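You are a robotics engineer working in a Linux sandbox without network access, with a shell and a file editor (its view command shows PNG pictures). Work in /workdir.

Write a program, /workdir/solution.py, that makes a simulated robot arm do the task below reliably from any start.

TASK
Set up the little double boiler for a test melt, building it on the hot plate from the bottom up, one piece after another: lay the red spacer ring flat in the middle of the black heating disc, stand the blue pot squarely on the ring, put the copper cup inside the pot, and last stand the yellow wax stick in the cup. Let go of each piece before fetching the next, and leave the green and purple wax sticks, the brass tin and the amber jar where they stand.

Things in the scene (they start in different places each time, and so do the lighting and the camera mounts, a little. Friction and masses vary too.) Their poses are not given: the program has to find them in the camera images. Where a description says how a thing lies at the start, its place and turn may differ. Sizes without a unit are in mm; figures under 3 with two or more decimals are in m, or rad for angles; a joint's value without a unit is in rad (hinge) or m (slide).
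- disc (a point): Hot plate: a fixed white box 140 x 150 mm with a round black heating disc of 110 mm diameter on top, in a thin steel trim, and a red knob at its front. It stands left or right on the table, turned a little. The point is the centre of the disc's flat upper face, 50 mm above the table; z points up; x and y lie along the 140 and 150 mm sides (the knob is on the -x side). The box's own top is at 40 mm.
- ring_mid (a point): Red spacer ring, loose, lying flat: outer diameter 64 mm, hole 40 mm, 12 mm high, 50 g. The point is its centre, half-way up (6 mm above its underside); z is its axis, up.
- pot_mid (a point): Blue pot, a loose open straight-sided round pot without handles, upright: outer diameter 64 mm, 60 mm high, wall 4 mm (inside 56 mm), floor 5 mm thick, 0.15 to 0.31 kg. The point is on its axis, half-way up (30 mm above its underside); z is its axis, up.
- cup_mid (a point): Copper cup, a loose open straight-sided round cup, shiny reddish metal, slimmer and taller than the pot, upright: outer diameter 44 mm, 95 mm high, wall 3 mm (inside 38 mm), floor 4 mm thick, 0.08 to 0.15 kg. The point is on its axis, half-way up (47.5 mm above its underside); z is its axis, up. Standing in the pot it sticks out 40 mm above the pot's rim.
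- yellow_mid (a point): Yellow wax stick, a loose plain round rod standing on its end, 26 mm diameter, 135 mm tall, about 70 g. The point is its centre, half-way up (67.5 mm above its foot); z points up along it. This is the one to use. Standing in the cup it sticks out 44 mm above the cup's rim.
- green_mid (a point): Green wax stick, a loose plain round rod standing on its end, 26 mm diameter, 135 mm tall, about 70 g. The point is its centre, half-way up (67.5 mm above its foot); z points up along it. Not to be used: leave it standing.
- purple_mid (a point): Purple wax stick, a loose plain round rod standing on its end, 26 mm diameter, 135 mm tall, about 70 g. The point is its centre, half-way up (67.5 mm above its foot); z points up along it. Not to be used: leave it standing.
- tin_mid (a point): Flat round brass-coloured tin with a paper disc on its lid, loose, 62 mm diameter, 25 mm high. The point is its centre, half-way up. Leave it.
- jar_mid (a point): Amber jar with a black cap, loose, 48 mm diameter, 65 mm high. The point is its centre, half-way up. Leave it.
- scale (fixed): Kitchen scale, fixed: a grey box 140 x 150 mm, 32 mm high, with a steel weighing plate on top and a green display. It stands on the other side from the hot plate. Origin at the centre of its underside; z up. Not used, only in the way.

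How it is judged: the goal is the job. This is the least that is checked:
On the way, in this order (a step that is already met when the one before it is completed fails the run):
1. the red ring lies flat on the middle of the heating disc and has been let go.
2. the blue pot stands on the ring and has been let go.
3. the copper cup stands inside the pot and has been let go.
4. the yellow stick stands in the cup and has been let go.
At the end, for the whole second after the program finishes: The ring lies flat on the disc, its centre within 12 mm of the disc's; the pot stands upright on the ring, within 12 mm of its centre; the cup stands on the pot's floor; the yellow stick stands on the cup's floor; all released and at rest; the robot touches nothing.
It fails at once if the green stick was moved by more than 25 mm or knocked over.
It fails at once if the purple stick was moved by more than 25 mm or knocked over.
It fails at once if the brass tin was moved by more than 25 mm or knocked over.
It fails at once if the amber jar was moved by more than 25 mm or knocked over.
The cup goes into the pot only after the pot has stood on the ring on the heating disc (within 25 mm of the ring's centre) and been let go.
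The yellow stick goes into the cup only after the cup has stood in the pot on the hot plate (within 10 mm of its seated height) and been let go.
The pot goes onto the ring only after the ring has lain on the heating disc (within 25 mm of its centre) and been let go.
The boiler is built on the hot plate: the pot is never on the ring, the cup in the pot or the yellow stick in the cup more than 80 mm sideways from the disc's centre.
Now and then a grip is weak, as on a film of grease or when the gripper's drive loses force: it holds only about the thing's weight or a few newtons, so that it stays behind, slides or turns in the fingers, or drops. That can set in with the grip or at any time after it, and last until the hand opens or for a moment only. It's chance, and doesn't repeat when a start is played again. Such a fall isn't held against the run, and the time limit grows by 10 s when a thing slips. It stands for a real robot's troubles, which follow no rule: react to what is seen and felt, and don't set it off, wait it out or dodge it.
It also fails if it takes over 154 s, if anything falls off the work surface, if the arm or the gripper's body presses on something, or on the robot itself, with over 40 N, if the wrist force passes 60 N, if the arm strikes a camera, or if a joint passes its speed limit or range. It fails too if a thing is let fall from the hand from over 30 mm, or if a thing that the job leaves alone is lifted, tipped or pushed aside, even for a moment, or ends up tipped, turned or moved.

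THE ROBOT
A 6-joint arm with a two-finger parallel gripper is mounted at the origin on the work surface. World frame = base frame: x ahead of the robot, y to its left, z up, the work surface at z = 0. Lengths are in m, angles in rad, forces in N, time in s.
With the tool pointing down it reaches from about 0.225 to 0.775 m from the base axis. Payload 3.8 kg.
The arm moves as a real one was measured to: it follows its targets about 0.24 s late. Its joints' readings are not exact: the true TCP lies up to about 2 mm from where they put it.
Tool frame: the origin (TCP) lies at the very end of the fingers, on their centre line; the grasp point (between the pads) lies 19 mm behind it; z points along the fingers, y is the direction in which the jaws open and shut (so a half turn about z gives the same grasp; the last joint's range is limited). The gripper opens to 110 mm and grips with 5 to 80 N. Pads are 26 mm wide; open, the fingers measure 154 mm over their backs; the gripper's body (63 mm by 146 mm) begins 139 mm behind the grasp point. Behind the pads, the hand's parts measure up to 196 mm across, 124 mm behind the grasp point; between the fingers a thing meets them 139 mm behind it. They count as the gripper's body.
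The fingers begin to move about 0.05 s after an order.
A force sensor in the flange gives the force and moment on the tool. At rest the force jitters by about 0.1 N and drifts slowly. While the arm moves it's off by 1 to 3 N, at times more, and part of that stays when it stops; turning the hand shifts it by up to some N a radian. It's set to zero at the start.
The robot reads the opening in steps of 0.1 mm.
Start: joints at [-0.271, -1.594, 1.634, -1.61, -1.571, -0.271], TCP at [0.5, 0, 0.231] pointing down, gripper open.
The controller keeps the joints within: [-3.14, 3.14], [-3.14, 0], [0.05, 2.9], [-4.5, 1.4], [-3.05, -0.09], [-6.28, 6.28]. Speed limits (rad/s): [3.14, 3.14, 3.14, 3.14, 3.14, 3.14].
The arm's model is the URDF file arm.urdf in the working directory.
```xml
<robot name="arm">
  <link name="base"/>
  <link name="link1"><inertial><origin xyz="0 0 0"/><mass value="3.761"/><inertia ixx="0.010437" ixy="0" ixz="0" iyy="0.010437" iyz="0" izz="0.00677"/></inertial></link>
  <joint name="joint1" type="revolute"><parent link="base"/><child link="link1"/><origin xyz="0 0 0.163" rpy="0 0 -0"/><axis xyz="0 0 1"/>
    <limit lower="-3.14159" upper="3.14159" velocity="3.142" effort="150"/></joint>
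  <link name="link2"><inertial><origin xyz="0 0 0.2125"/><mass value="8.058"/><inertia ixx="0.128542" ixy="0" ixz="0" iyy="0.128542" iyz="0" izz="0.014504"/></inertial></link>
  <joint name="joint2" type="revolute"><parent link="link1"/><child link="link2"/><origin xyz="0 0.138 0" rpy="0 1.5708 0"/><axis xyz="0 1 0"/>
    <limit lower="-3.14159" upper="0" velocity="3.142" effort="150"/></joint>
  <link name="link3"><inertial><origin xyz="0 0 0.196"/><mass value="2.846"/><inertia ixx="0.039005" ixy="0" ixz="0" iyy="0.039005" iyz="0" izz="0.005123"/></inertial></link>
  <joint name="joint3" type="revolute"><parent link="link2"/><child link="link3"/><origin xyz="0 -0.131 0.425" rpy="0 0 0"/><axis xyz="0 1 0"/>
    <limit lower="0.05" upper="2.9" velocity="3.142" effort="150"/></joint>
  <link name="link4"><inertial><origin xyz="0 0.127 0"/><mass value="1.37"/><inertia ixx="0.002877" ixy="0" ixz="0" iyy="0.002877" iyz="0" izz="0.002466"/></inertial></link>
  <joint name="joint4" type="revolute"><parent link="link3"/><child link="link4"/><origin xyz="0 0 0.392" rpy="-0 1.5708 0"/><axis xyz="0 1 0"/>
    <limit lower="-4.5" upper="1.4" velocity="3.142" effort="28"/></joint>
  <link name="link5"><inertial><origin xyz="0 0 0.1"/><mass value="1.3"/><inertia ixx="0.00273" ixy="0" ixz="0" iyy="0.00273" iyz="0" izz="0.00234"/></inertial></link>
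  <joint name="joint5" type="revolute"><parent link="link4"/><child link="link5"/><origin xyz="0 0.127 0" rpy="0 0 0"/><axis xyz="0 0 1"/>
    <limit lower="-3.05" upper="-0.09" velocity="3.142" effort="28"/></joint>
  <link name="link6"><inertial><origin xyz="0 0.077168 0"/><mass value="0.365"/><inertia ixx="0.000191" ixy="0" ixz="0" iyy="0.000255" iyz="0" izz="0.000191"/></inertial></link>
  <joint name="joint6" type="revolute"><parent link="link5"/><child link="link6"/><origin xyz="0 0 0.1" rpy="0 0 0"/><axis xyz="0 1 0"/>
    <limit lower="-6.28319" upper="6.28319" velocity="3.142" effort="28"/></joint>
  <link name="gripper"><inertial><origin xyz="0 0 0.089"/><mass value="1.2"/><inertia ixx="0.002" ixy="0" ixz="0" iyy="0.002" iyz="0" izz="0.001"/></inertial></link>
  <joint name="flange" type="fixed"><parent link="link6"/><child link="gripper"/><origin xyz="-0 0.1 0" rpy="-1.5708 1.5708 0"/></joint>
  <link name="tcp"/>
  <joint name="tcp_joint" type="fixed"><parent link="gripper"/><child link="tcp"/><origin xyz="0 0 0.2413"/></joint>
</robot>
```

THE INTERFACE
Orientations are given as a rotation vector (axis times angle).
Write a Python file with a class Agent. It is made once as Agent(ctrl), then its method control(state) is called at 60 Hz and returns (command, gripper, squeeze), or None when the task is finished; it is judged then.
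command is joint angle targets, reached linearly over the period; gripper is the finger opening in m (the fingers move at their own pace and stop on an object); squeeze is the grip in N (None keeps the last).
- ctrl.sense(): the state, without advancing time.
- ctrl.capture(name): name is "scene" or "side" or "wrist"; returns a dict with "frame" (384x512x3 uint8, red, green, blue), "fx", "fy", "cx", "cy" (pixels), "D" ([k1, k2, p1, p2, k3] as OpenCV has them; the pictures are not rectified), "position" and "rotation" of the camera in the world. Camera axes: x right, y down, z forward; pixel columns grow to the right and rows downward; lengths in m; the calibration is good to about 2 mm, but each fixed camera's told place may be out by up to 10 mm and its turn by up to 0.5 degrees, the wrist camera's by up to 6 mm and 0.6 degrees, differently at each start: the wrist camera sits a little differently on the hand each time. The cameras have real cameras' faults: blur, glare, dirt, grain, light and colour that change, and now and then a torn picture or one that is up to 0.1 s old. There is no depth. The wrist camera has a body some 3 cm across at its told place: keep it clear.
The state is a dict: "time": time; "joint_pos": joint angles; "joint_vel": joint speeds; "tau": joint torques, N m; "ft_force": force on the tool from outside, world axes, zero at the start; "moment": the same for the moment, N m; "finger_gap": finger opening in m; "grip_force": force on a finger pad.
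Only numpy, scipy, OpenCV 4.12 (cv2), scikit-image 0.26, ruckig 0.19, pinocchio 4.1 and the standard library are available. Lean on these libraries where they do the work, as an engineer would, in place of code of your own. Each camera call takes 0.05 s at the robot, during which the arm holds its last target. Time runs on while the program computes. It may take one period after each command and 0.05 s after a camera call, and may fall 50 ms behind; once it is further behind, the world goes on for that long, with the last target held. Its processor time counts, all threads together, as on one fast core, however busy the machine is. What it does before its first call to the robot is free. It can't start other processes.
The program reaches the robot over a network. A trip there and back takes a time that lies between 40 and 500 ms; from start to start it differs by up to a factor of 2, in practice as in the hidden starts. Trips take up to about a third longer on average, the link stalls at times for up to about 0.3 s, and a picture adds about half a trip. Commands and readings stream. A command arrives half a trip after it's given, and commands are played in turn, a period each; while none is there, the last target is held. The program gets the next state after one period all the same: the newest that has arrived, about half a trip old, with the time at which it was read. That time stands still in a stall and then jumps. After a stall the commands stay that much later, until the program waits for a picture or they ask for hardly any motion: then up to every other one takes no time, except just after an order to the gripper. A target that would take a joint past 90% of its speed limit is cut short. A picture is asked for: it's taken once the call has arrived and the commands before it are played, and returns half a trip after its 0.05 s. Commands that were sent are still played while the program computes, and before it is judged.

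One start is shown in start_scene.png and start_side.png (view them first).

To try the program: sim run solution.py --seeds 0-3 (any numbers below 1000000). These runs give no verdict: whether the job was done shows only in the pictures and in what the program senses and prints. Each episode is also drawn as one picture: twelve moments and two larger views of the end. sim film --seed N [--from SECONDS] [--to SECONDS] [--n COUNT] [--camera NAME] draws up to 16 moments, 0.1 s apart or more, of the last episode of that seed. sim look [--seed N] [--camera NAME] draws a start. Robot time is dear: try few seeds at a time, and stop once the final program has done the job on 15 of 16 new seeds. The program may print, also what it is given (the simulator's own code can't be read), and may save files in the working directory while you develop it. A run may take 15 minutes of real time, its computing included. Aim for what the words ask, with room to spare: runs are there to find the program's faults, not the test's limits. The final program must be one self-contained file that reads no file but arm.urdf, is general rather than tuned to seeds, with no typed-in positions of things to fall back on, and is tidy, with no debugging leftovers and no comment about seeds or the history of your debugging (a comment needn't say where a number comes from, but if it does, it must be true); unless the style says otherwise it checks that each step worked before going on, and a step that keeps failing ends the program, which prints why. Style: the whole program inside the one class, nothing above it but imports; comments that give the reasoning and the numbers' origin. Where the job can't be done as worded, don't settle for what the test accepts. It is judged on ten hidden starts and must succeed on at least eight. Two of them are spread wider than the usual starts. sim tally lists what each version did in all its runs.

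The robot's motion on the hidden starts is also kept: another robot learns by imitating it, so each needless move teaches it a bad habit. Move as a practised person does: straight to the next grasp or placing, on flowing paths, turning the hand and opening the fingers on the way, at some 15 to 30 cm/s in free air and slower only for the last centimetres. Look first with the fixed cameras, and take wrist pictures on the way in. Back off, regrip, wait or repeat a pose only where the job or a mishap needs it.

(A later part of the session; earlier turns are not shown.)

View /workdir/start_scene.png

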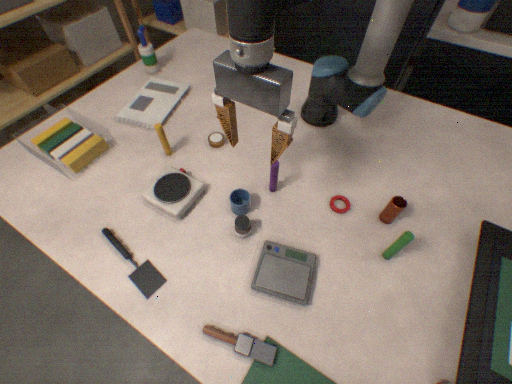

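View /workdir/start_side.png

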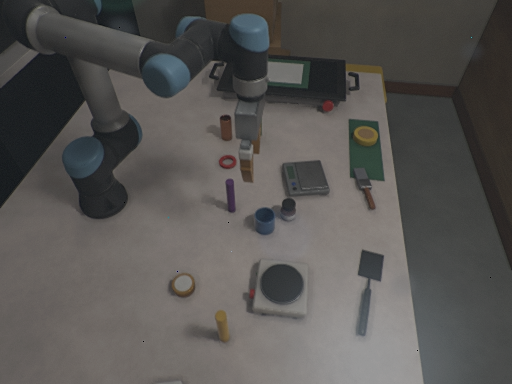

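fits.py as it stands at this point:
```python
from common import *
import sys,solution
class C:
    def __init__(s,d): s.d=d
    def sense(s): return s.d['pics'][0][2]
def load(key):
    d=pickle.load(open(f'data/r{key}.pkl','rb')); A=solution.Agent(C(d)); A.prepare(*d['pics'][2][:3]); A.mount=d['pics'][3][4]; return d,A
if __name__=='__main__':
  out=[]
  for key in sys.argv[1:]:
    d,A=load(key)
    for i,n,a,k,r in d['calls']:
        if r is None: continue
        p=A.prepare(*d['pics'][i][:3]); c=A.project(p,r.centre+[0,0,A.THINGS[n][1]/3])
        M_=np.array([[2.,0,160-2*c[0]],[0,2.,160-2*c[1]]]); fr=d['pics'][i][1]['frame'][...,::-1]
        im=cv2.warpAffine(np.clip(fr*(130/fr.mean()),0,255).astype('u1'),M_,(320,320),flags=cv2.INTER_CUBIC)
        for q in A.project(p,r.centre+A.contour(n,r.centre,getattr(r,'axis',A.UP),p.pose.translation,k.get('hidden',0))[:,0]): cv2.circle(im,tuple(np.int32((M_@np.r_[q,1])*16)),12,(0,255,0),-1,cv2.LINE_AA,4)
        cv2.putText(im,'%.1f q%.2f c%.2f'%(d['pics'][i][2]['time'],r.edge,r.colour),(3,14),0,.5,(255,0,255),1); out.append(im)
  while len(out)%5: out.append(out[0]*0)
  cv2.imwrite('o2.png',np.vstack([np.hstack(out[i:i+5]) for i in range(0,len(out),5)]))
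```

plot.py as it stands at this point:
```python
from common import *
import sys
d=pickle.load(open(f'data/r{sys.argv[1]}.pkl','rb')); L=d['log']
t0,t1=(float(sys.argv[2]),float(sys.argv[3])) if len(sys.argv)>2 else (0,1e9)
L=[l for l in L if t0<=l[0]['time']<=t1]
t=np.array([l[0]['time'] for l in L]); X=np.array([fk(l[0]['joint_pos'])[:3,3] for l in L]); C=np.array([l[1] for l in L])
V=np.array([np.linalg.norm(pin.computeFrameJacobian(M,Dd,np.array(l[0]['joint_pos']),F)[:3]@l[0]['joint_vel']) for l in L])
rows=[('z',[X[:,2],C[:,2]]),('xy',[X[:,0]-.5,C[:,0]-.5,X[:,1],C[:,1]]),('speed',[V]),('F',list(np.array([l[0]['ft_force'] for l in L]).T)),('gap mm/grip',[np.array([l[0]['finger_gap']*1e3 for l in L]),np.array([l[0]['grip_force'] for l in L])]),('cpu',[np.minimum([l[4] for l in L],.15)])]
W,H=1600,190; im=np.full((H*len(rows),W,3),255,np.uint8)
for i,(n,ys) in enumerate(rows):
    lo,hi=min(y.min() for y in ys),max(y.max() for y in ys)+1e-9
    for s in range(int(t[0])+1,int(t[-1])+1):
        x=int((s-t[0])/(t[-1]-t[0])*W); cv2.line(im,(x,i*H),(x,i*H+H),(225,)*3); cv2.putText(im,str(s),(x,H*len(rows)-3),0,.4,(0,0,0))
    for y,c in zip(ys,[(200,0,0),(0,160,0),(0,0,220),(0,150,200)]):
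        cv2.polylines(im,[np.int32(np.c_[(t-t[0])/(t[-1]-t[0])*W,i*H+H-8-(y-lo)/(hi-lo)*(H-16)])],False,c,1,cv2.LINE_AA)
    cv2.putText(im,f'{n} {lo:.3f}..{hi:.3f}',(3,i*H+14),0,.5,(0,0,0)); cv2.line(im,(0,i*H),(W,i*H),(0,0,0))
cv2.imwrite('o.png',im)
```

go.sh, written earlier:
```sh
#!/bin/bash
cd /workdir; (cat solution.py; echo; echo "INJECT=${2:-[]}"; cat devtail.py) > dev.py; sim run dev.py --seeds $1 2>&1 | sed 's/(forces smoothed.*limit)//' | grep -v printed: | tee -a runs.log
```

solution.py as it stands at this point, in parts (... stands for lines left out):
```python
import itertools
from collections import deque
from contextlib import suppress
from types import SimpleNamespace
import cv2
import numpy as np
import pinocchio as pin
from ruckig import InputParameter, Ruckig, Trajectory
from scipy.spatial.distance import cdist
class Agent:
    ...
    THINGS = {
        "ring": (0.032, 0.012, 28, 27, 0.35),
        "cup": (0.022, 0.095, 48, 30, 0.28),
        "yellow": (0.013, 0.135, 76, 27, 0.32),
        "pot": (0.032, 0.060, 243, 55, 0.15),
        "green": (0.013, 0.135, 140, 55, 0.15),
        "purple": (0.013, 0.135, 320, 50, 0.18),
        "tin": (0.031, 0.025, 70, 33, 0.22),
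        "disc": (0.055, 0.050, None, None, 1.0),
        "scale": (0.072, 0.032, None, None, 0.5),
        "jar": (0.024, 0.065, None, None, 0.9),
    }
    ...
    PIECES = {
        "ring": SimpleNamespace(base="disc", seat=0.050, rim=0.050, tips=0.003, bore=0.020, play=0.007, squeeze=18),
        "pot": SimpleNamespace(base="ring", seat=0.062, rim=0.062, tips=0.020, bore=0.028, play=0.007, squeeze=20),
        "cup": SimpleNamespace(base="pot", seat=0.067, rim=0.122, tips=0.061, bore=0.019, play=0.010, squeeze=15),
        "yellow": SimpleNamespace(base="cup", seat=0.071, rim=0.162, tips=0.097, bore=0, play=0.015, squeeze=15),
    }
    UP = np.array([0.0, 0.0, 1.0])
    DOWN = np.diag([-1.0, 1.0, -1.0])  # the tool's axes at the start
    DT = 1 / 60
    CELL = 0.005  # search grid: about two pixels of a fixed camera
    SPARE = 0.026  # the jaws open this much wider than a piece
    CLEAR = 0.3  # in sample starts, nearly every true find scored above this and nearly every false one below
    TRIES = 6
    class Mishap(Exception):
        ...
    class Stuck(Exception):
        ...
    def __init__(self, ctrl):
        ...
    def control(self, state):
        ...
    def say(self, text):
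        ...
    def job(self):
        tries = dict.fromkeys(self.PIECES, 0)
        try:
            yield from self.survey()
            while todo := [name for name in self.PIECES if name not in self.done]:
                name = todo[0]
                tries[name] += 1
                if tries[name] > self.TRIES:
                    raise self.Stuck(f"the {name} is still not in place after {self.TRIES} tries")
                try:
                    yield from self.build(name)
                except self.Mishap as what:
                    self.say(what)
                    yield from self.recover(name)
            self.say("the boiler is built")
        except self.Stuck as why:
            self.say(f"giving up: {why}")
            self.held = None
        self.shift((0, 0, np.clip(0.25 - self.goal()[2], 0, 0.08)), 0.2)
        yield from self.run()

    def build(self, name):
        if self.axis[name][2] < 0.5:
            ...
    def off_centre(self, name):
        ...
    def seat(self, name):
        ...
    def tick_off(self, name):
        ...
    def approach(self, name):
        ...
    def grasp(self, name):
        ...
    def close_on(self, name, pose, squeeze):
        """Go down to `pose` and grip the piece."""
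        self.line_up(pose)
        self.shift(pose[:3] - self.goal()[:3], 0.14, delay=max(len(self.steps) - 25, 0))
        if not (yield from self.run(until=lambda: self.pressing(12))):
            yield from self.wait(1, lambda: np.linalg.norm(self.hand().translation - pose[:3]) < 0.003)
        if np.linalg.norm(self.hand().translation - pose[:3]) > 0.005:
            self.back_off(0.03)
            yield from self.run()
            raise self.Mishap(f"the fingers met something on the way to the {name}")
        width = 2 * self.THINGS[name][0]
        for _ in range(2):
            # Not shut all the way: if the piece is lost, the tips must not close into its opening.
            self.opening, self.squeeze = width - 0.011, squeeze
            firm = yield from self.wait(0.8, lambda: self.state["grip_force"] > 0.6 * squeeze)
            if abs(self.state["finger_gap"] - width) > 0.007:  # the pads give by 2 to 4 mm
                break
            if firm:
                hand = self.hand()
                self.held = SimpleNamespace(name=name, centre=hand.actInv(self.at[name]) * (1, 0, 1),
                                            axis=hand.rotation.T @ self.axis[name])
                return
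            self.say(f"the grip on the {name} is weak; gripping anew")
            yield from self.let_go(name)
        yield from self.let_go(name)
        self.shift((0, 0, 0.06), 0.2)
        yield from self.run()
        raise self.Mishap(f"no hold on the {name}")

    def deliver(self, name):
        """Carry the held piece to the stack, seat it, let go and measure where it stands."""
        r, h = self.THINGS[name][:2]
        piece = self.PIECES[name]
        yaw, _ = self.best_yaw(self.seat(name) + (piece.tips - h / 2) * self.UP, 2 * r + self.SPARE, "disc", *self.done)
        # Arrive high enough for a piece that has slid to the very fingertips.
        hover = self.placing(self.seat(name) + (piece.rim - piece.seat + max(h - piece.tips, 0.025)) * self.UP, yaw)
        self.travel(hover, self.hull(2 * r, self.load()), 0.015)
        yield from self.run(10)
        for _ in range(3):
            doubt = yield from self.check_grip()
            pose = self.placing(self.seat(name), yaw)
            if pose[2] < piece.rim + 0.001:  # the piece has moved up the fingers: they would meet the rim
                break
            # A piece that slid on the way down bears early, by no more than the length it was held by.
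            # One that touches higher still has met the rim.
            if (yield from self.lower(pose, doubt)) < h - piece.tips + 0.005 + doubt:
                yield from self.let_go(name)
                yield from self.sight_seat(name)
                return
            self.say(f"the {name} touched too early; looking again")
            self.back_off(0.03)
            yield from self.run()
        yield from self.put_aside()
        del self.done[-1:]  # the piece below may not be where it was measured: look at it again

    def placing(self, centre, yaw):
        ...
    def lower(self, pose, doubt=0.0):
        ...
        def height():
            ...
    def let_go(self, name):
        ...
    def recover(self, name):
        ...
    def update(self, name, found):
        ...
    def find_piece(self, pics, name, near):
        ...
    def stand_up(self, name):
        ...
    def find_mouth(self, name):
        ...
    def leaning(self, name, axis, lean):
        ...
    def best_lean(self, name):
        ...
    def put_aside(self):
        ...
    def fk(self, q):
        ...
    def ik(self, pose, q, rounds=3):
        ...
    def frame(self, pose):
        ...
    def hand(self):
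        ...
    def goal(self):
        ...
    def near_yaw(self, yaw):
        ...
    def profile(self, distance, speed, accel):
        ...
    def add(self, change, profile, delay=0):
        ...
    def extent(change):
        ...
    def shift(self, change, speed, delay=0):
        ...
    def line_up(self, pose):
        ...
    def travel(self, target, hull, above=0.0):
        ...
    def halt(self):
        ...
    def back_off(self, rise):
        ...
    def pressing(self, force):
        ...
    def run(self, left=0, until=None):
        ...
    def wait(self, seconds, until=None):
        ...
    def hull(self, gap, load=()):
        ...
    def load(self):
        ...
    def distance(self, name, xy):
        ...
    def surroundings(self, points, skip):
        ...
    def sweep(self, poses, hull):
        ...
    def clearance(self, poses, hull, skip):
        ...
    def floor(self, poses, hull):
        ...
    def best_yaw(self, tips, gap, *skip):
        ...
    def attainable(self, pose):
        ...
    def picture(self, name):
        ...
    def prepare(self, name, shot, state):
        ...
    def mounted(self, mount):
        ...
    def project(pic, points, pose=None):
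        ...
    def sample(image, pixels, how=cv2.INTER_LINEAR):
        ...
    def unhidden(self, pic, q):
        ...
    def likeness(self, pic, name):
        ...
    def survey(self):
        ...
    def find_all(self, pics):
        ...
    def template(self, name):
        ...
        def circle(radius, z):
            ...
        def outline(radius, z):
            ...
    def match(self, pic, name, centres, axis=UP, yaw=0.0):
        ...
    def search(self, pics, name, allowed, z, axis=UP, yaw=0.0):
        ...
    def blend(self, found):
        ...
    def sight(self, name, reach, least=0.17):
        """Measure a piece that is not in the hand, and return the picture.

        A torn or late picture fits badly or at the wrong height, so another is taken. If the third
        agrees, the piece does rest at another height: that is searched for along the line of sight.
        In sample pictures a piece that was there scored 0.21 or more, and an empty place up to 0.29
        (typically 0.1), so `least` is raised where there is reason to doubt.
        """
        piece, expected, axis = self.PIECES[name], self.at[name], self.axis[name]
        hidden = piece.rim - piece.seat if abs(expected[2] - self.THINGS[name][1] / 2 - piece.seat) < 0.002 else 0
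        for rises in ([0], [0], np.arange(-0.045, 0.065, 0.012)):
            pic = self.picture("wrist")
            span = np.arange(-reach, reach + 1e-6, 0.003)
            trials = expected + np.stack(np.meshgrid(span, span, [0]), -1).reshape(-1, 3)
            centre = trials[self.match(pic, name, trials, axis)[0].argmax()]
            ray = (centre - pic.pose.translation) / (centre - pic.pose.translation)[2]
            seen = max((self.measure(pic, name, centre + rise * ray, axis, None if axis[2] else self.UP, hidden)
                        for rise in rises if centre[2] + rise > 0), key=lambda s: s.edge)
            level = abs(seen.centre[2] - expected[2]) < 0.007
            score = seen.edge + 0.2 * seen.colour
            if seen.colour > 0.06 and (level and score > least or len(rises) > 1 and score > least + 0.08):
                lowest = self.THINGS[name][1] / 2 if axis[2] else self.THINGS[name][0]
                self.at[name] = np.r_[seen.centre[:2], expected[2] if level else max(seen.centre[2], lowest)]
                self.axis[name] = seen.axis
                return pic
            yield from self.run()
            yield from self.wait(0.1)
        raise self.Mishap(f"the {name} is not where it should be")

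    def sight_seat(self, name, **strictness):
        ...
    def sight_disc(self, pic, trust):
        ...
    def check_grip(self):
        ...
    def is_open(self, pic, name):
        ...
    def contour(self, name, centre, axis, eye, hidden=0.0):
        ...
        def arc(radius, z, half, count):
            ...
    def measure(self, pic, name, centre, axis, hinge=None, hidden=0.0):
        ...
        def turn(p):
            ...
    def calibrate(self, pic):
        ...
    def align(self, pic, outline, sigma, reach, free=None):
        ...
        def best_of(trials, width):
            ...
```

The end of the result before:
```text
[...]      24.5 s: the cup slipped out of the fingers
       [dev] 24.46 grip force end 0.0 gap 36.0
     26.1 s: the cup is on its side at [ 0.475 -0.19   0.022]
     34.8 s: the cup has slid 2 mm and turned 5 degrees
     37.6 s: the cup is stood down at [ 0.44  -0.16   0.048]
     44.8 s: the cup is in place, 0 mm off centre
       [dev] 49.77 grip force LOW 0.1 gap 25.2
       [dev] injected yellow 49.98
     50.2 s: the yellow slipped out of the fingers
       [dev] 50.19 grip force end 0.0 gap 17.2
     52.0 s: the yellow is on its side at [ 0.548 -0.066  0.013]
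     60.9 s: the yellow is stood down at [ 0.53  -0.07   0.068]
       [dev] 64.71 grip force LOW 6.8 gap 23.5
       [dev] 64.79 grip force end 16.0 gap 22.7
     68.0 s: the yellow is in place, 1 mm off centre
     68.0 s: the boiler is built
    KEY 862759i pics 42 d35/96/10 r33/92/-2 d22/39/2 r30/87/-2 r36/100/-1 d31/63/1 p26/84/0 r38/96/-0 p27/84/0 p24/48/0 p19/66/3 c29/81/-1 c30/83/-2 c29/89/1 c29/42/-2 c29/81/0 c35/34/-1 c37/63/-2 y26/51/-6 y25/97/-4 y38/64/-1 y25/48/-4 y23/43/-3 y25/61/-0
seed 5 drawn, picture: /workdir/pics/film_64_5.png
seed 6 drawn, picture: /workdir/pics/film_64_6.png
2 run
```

```bash
cd /workdir; python fits.py 868396i; python plot.py 868396i 13 26
```

View /workdir/o2.png

View /workdir/pics/film_64_5.png

View /workdir/o.png

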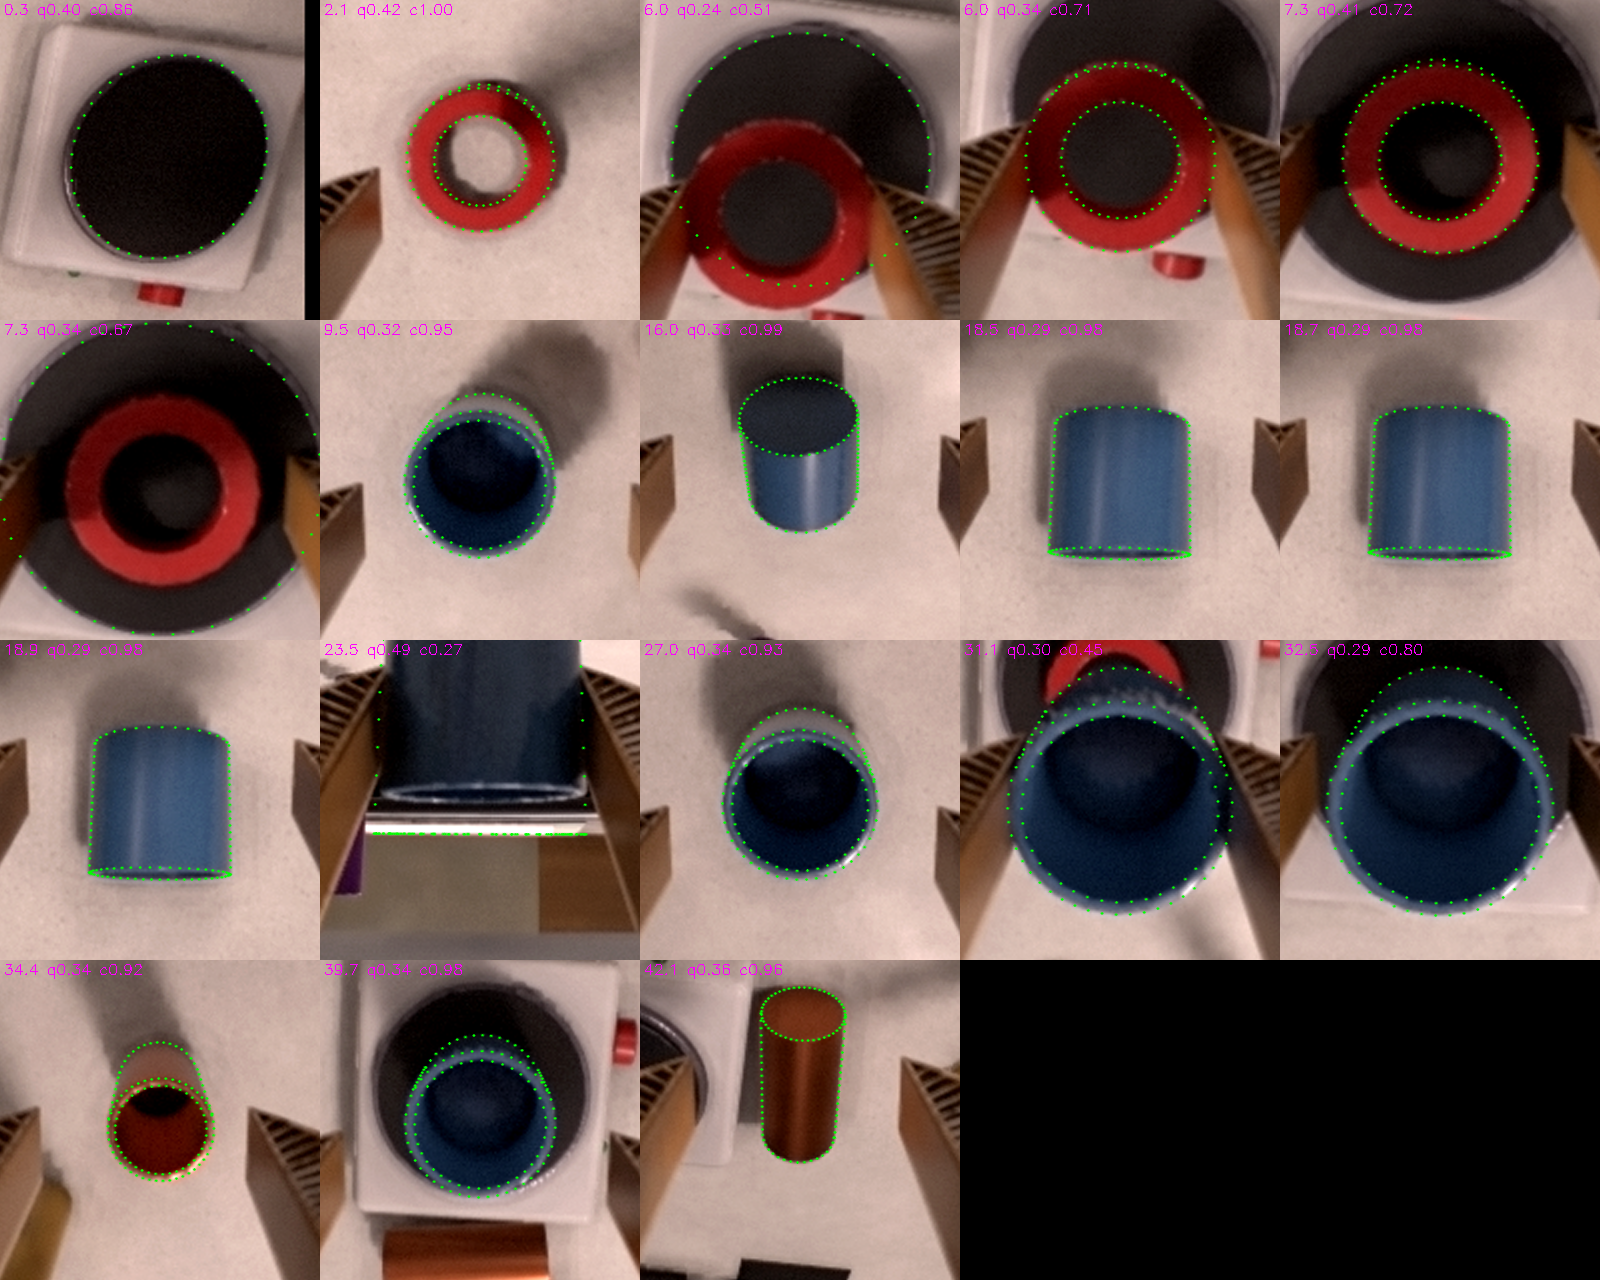

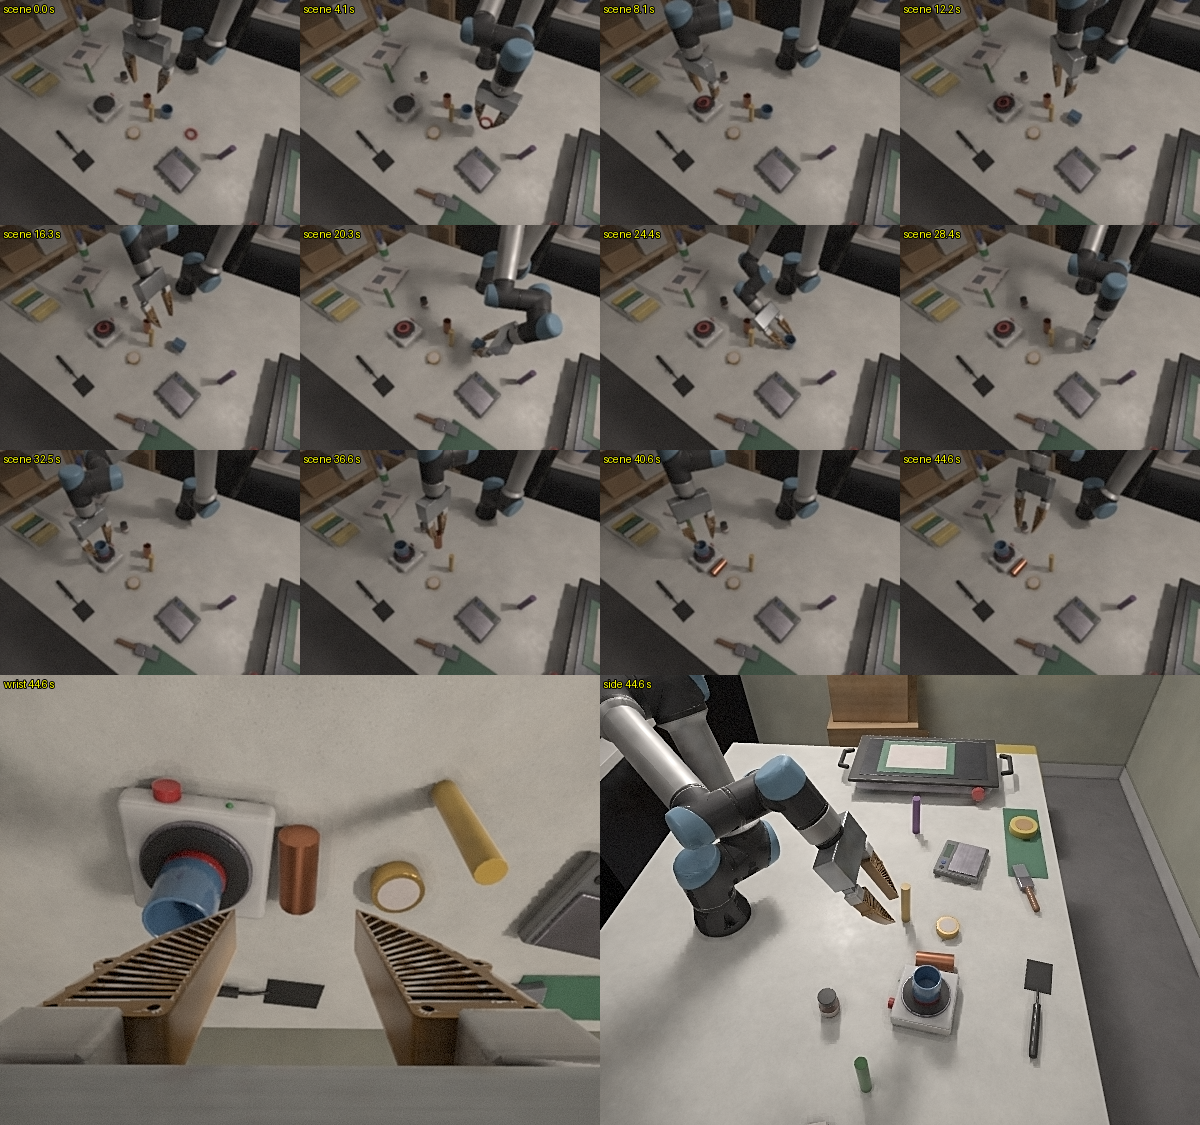

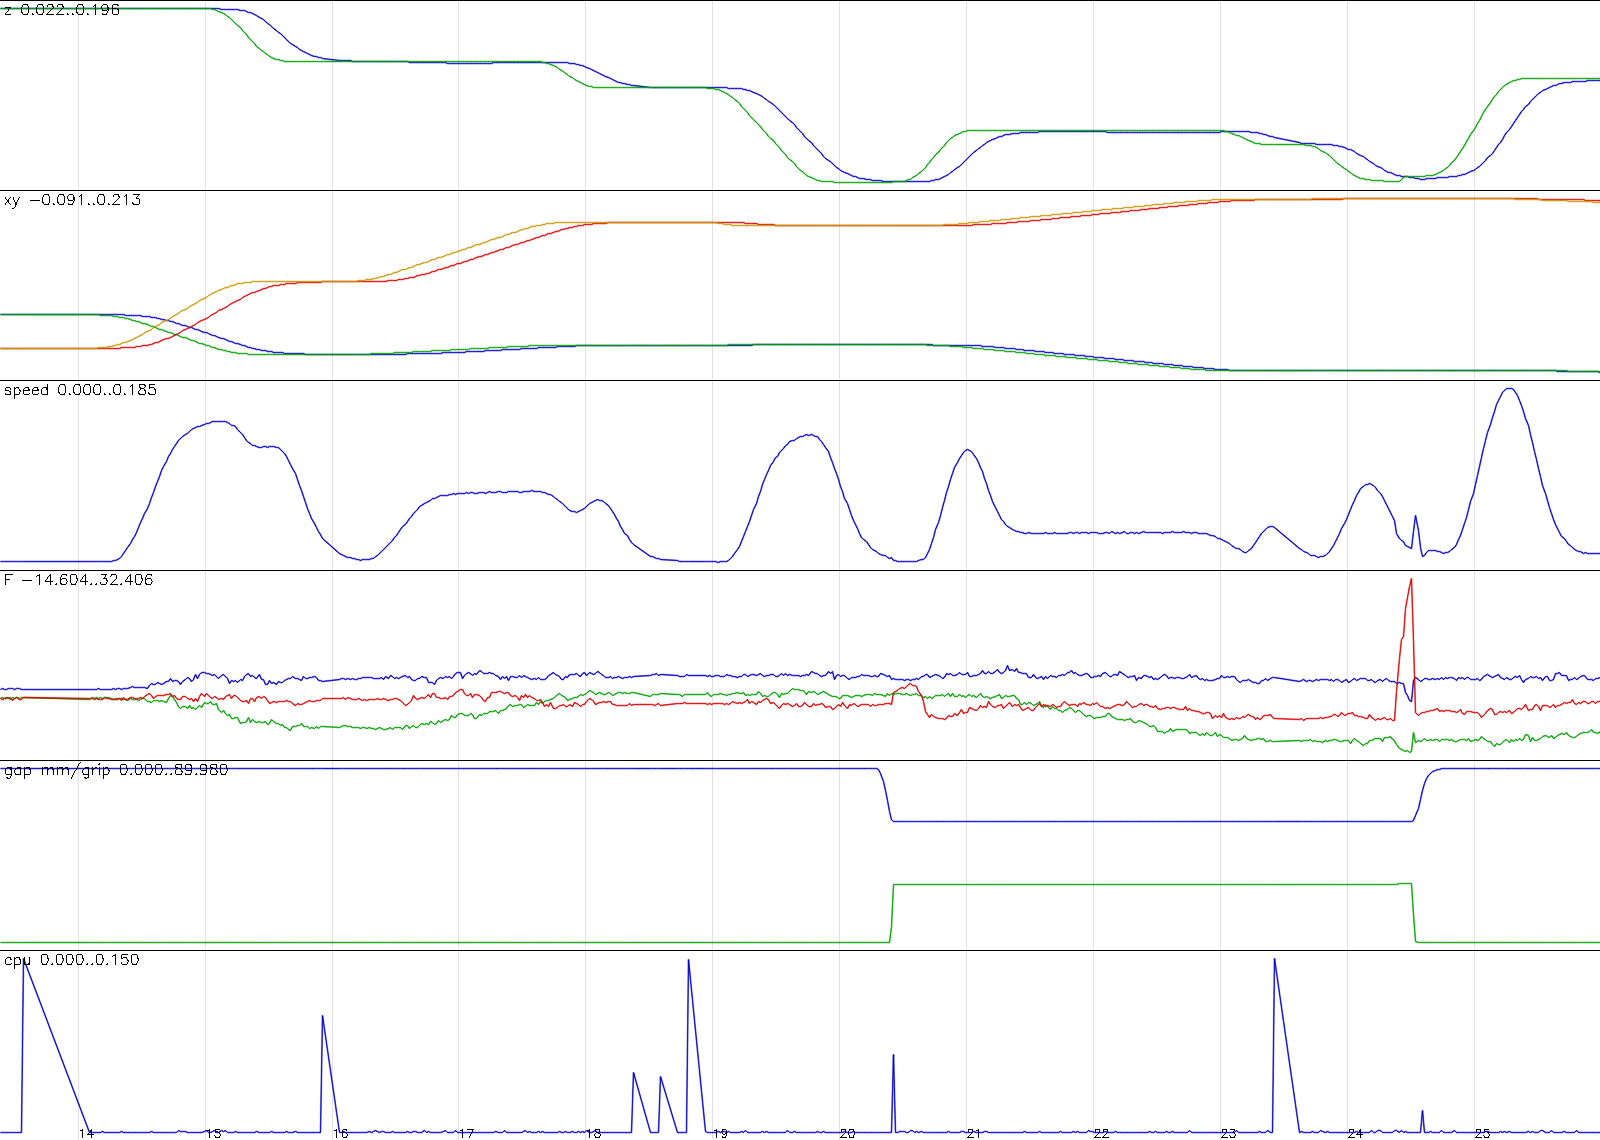

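```bash
cd /workdir; python - <<'E'
s=open('solution.py').read()
def rep(a,b):
    global s
    assert s.count(a)==1,(s.count(a),a)
    s=s.replace(a,b)
rep("""        yield from self.run()
        doubt = yield from self.check_grip()
        yield from self.lower(self.placing(np.r_[spot, h / 2], yaw), doubt + 0.003)
""","""        yield from self.run(10)
        yield from self.lower(pose, 0.005)  # by touch: seen side-on, its outline is lost among the room's edges
""")
rep("""            level = abs(seen.centre[2] - expected[2]) < 0.007
""","""            level = abs(seen.centre[2] - expected[2]) < (0.007 if axis[2] else 0.013)
            if level and not axis[2]:  # a lying piece's outline tells its height poorly: go by the known one
                seen.centre += (expected[2] - seen.centre[2]) * ray
""")
open('solution.py','w').write(s)
E
awk 'length>120{print FILENAME": "FNR": "length}' solution.py; ./go.sh 5 "[('pot',1.0,20,.004),('yellow',0.9,20,.004)]"
```

```text
seed 5: ran (71.87 s, 1.69 s of it while the program computed)
  peaks : {'wrist_N': 8.85, 'joint_speed': 0.47}
       [dev] 3.57 grip force LOW 8.4 gap 60.5
       [dev] 7.79 grip force end 6.8 gap 61.5
      8.1 s: the ring is in place, 1 mm off centre
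       [dev] 12.68 grip force LOW 2.1 gap 64.2
       [dev] injected pot 12.88
     13.1 s: the pot slipped out of the fingers
       [dev] 13.07 grip force end 0.0 gap 56.0
     14.7 s: the pot is on its side at [0.454 0.159 0.032]
     25.4 s: the pot is stood down at [0.41 0.2  0.03]
     33.3 s: the pot is in place, 0 mm off centre
       [dev] 36.63 grip force LOW 6.0 gap 42.4
     37.1 s: the cup slipped out of the fingers
       [dev] 37.12 grip force end 0.0 gap 35.4
     38.7 s: the cup is upright at [ 0.451 -0.034  0.048]
     44.7 s: the cup is in place, 1 mm off centre
       [dev] 48.95 grip force LOW 0.1 gap 25.2
       [dev] injected yellow 49.15
     49.4 s: the yellow slipped out of the fingers
       [dev] 49.37 grip force end 0.0 gap 17.2
     51.0 s: the yellow is on its side at [ 0.63  -0.044  0.013]
     52.2 s: the cup is in place, 0 mm off centre
     60.4 s: the yellow is stood down at [ 0.56  -0.07   0.068]
     65.8 s: the yellow has slid 6 mm and turned 1 degrees
     69.2 s: the yellow is in place, 1 mm off centre
     69.2 s: the boiler is built
    KEY 868396i pics 40 d40/86/12 r42/100/-3 d25/56/-2 r34/71/-2 r40/79/-1 d32/65/3 p32/95/1 p33/99/0 p29/98/0 p34/94/1 p29/49/-0 p29/80/0 c34/91/4 c34/90/4 c31/37/2 c36/63/1 y34/86/-4 c36/76/4 y33/89/0 y35/75/-3 y30/40/4 y33/66/-2
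seed 5 drawn, picture: /workdir/pics/film_65_5.png
1 run
```

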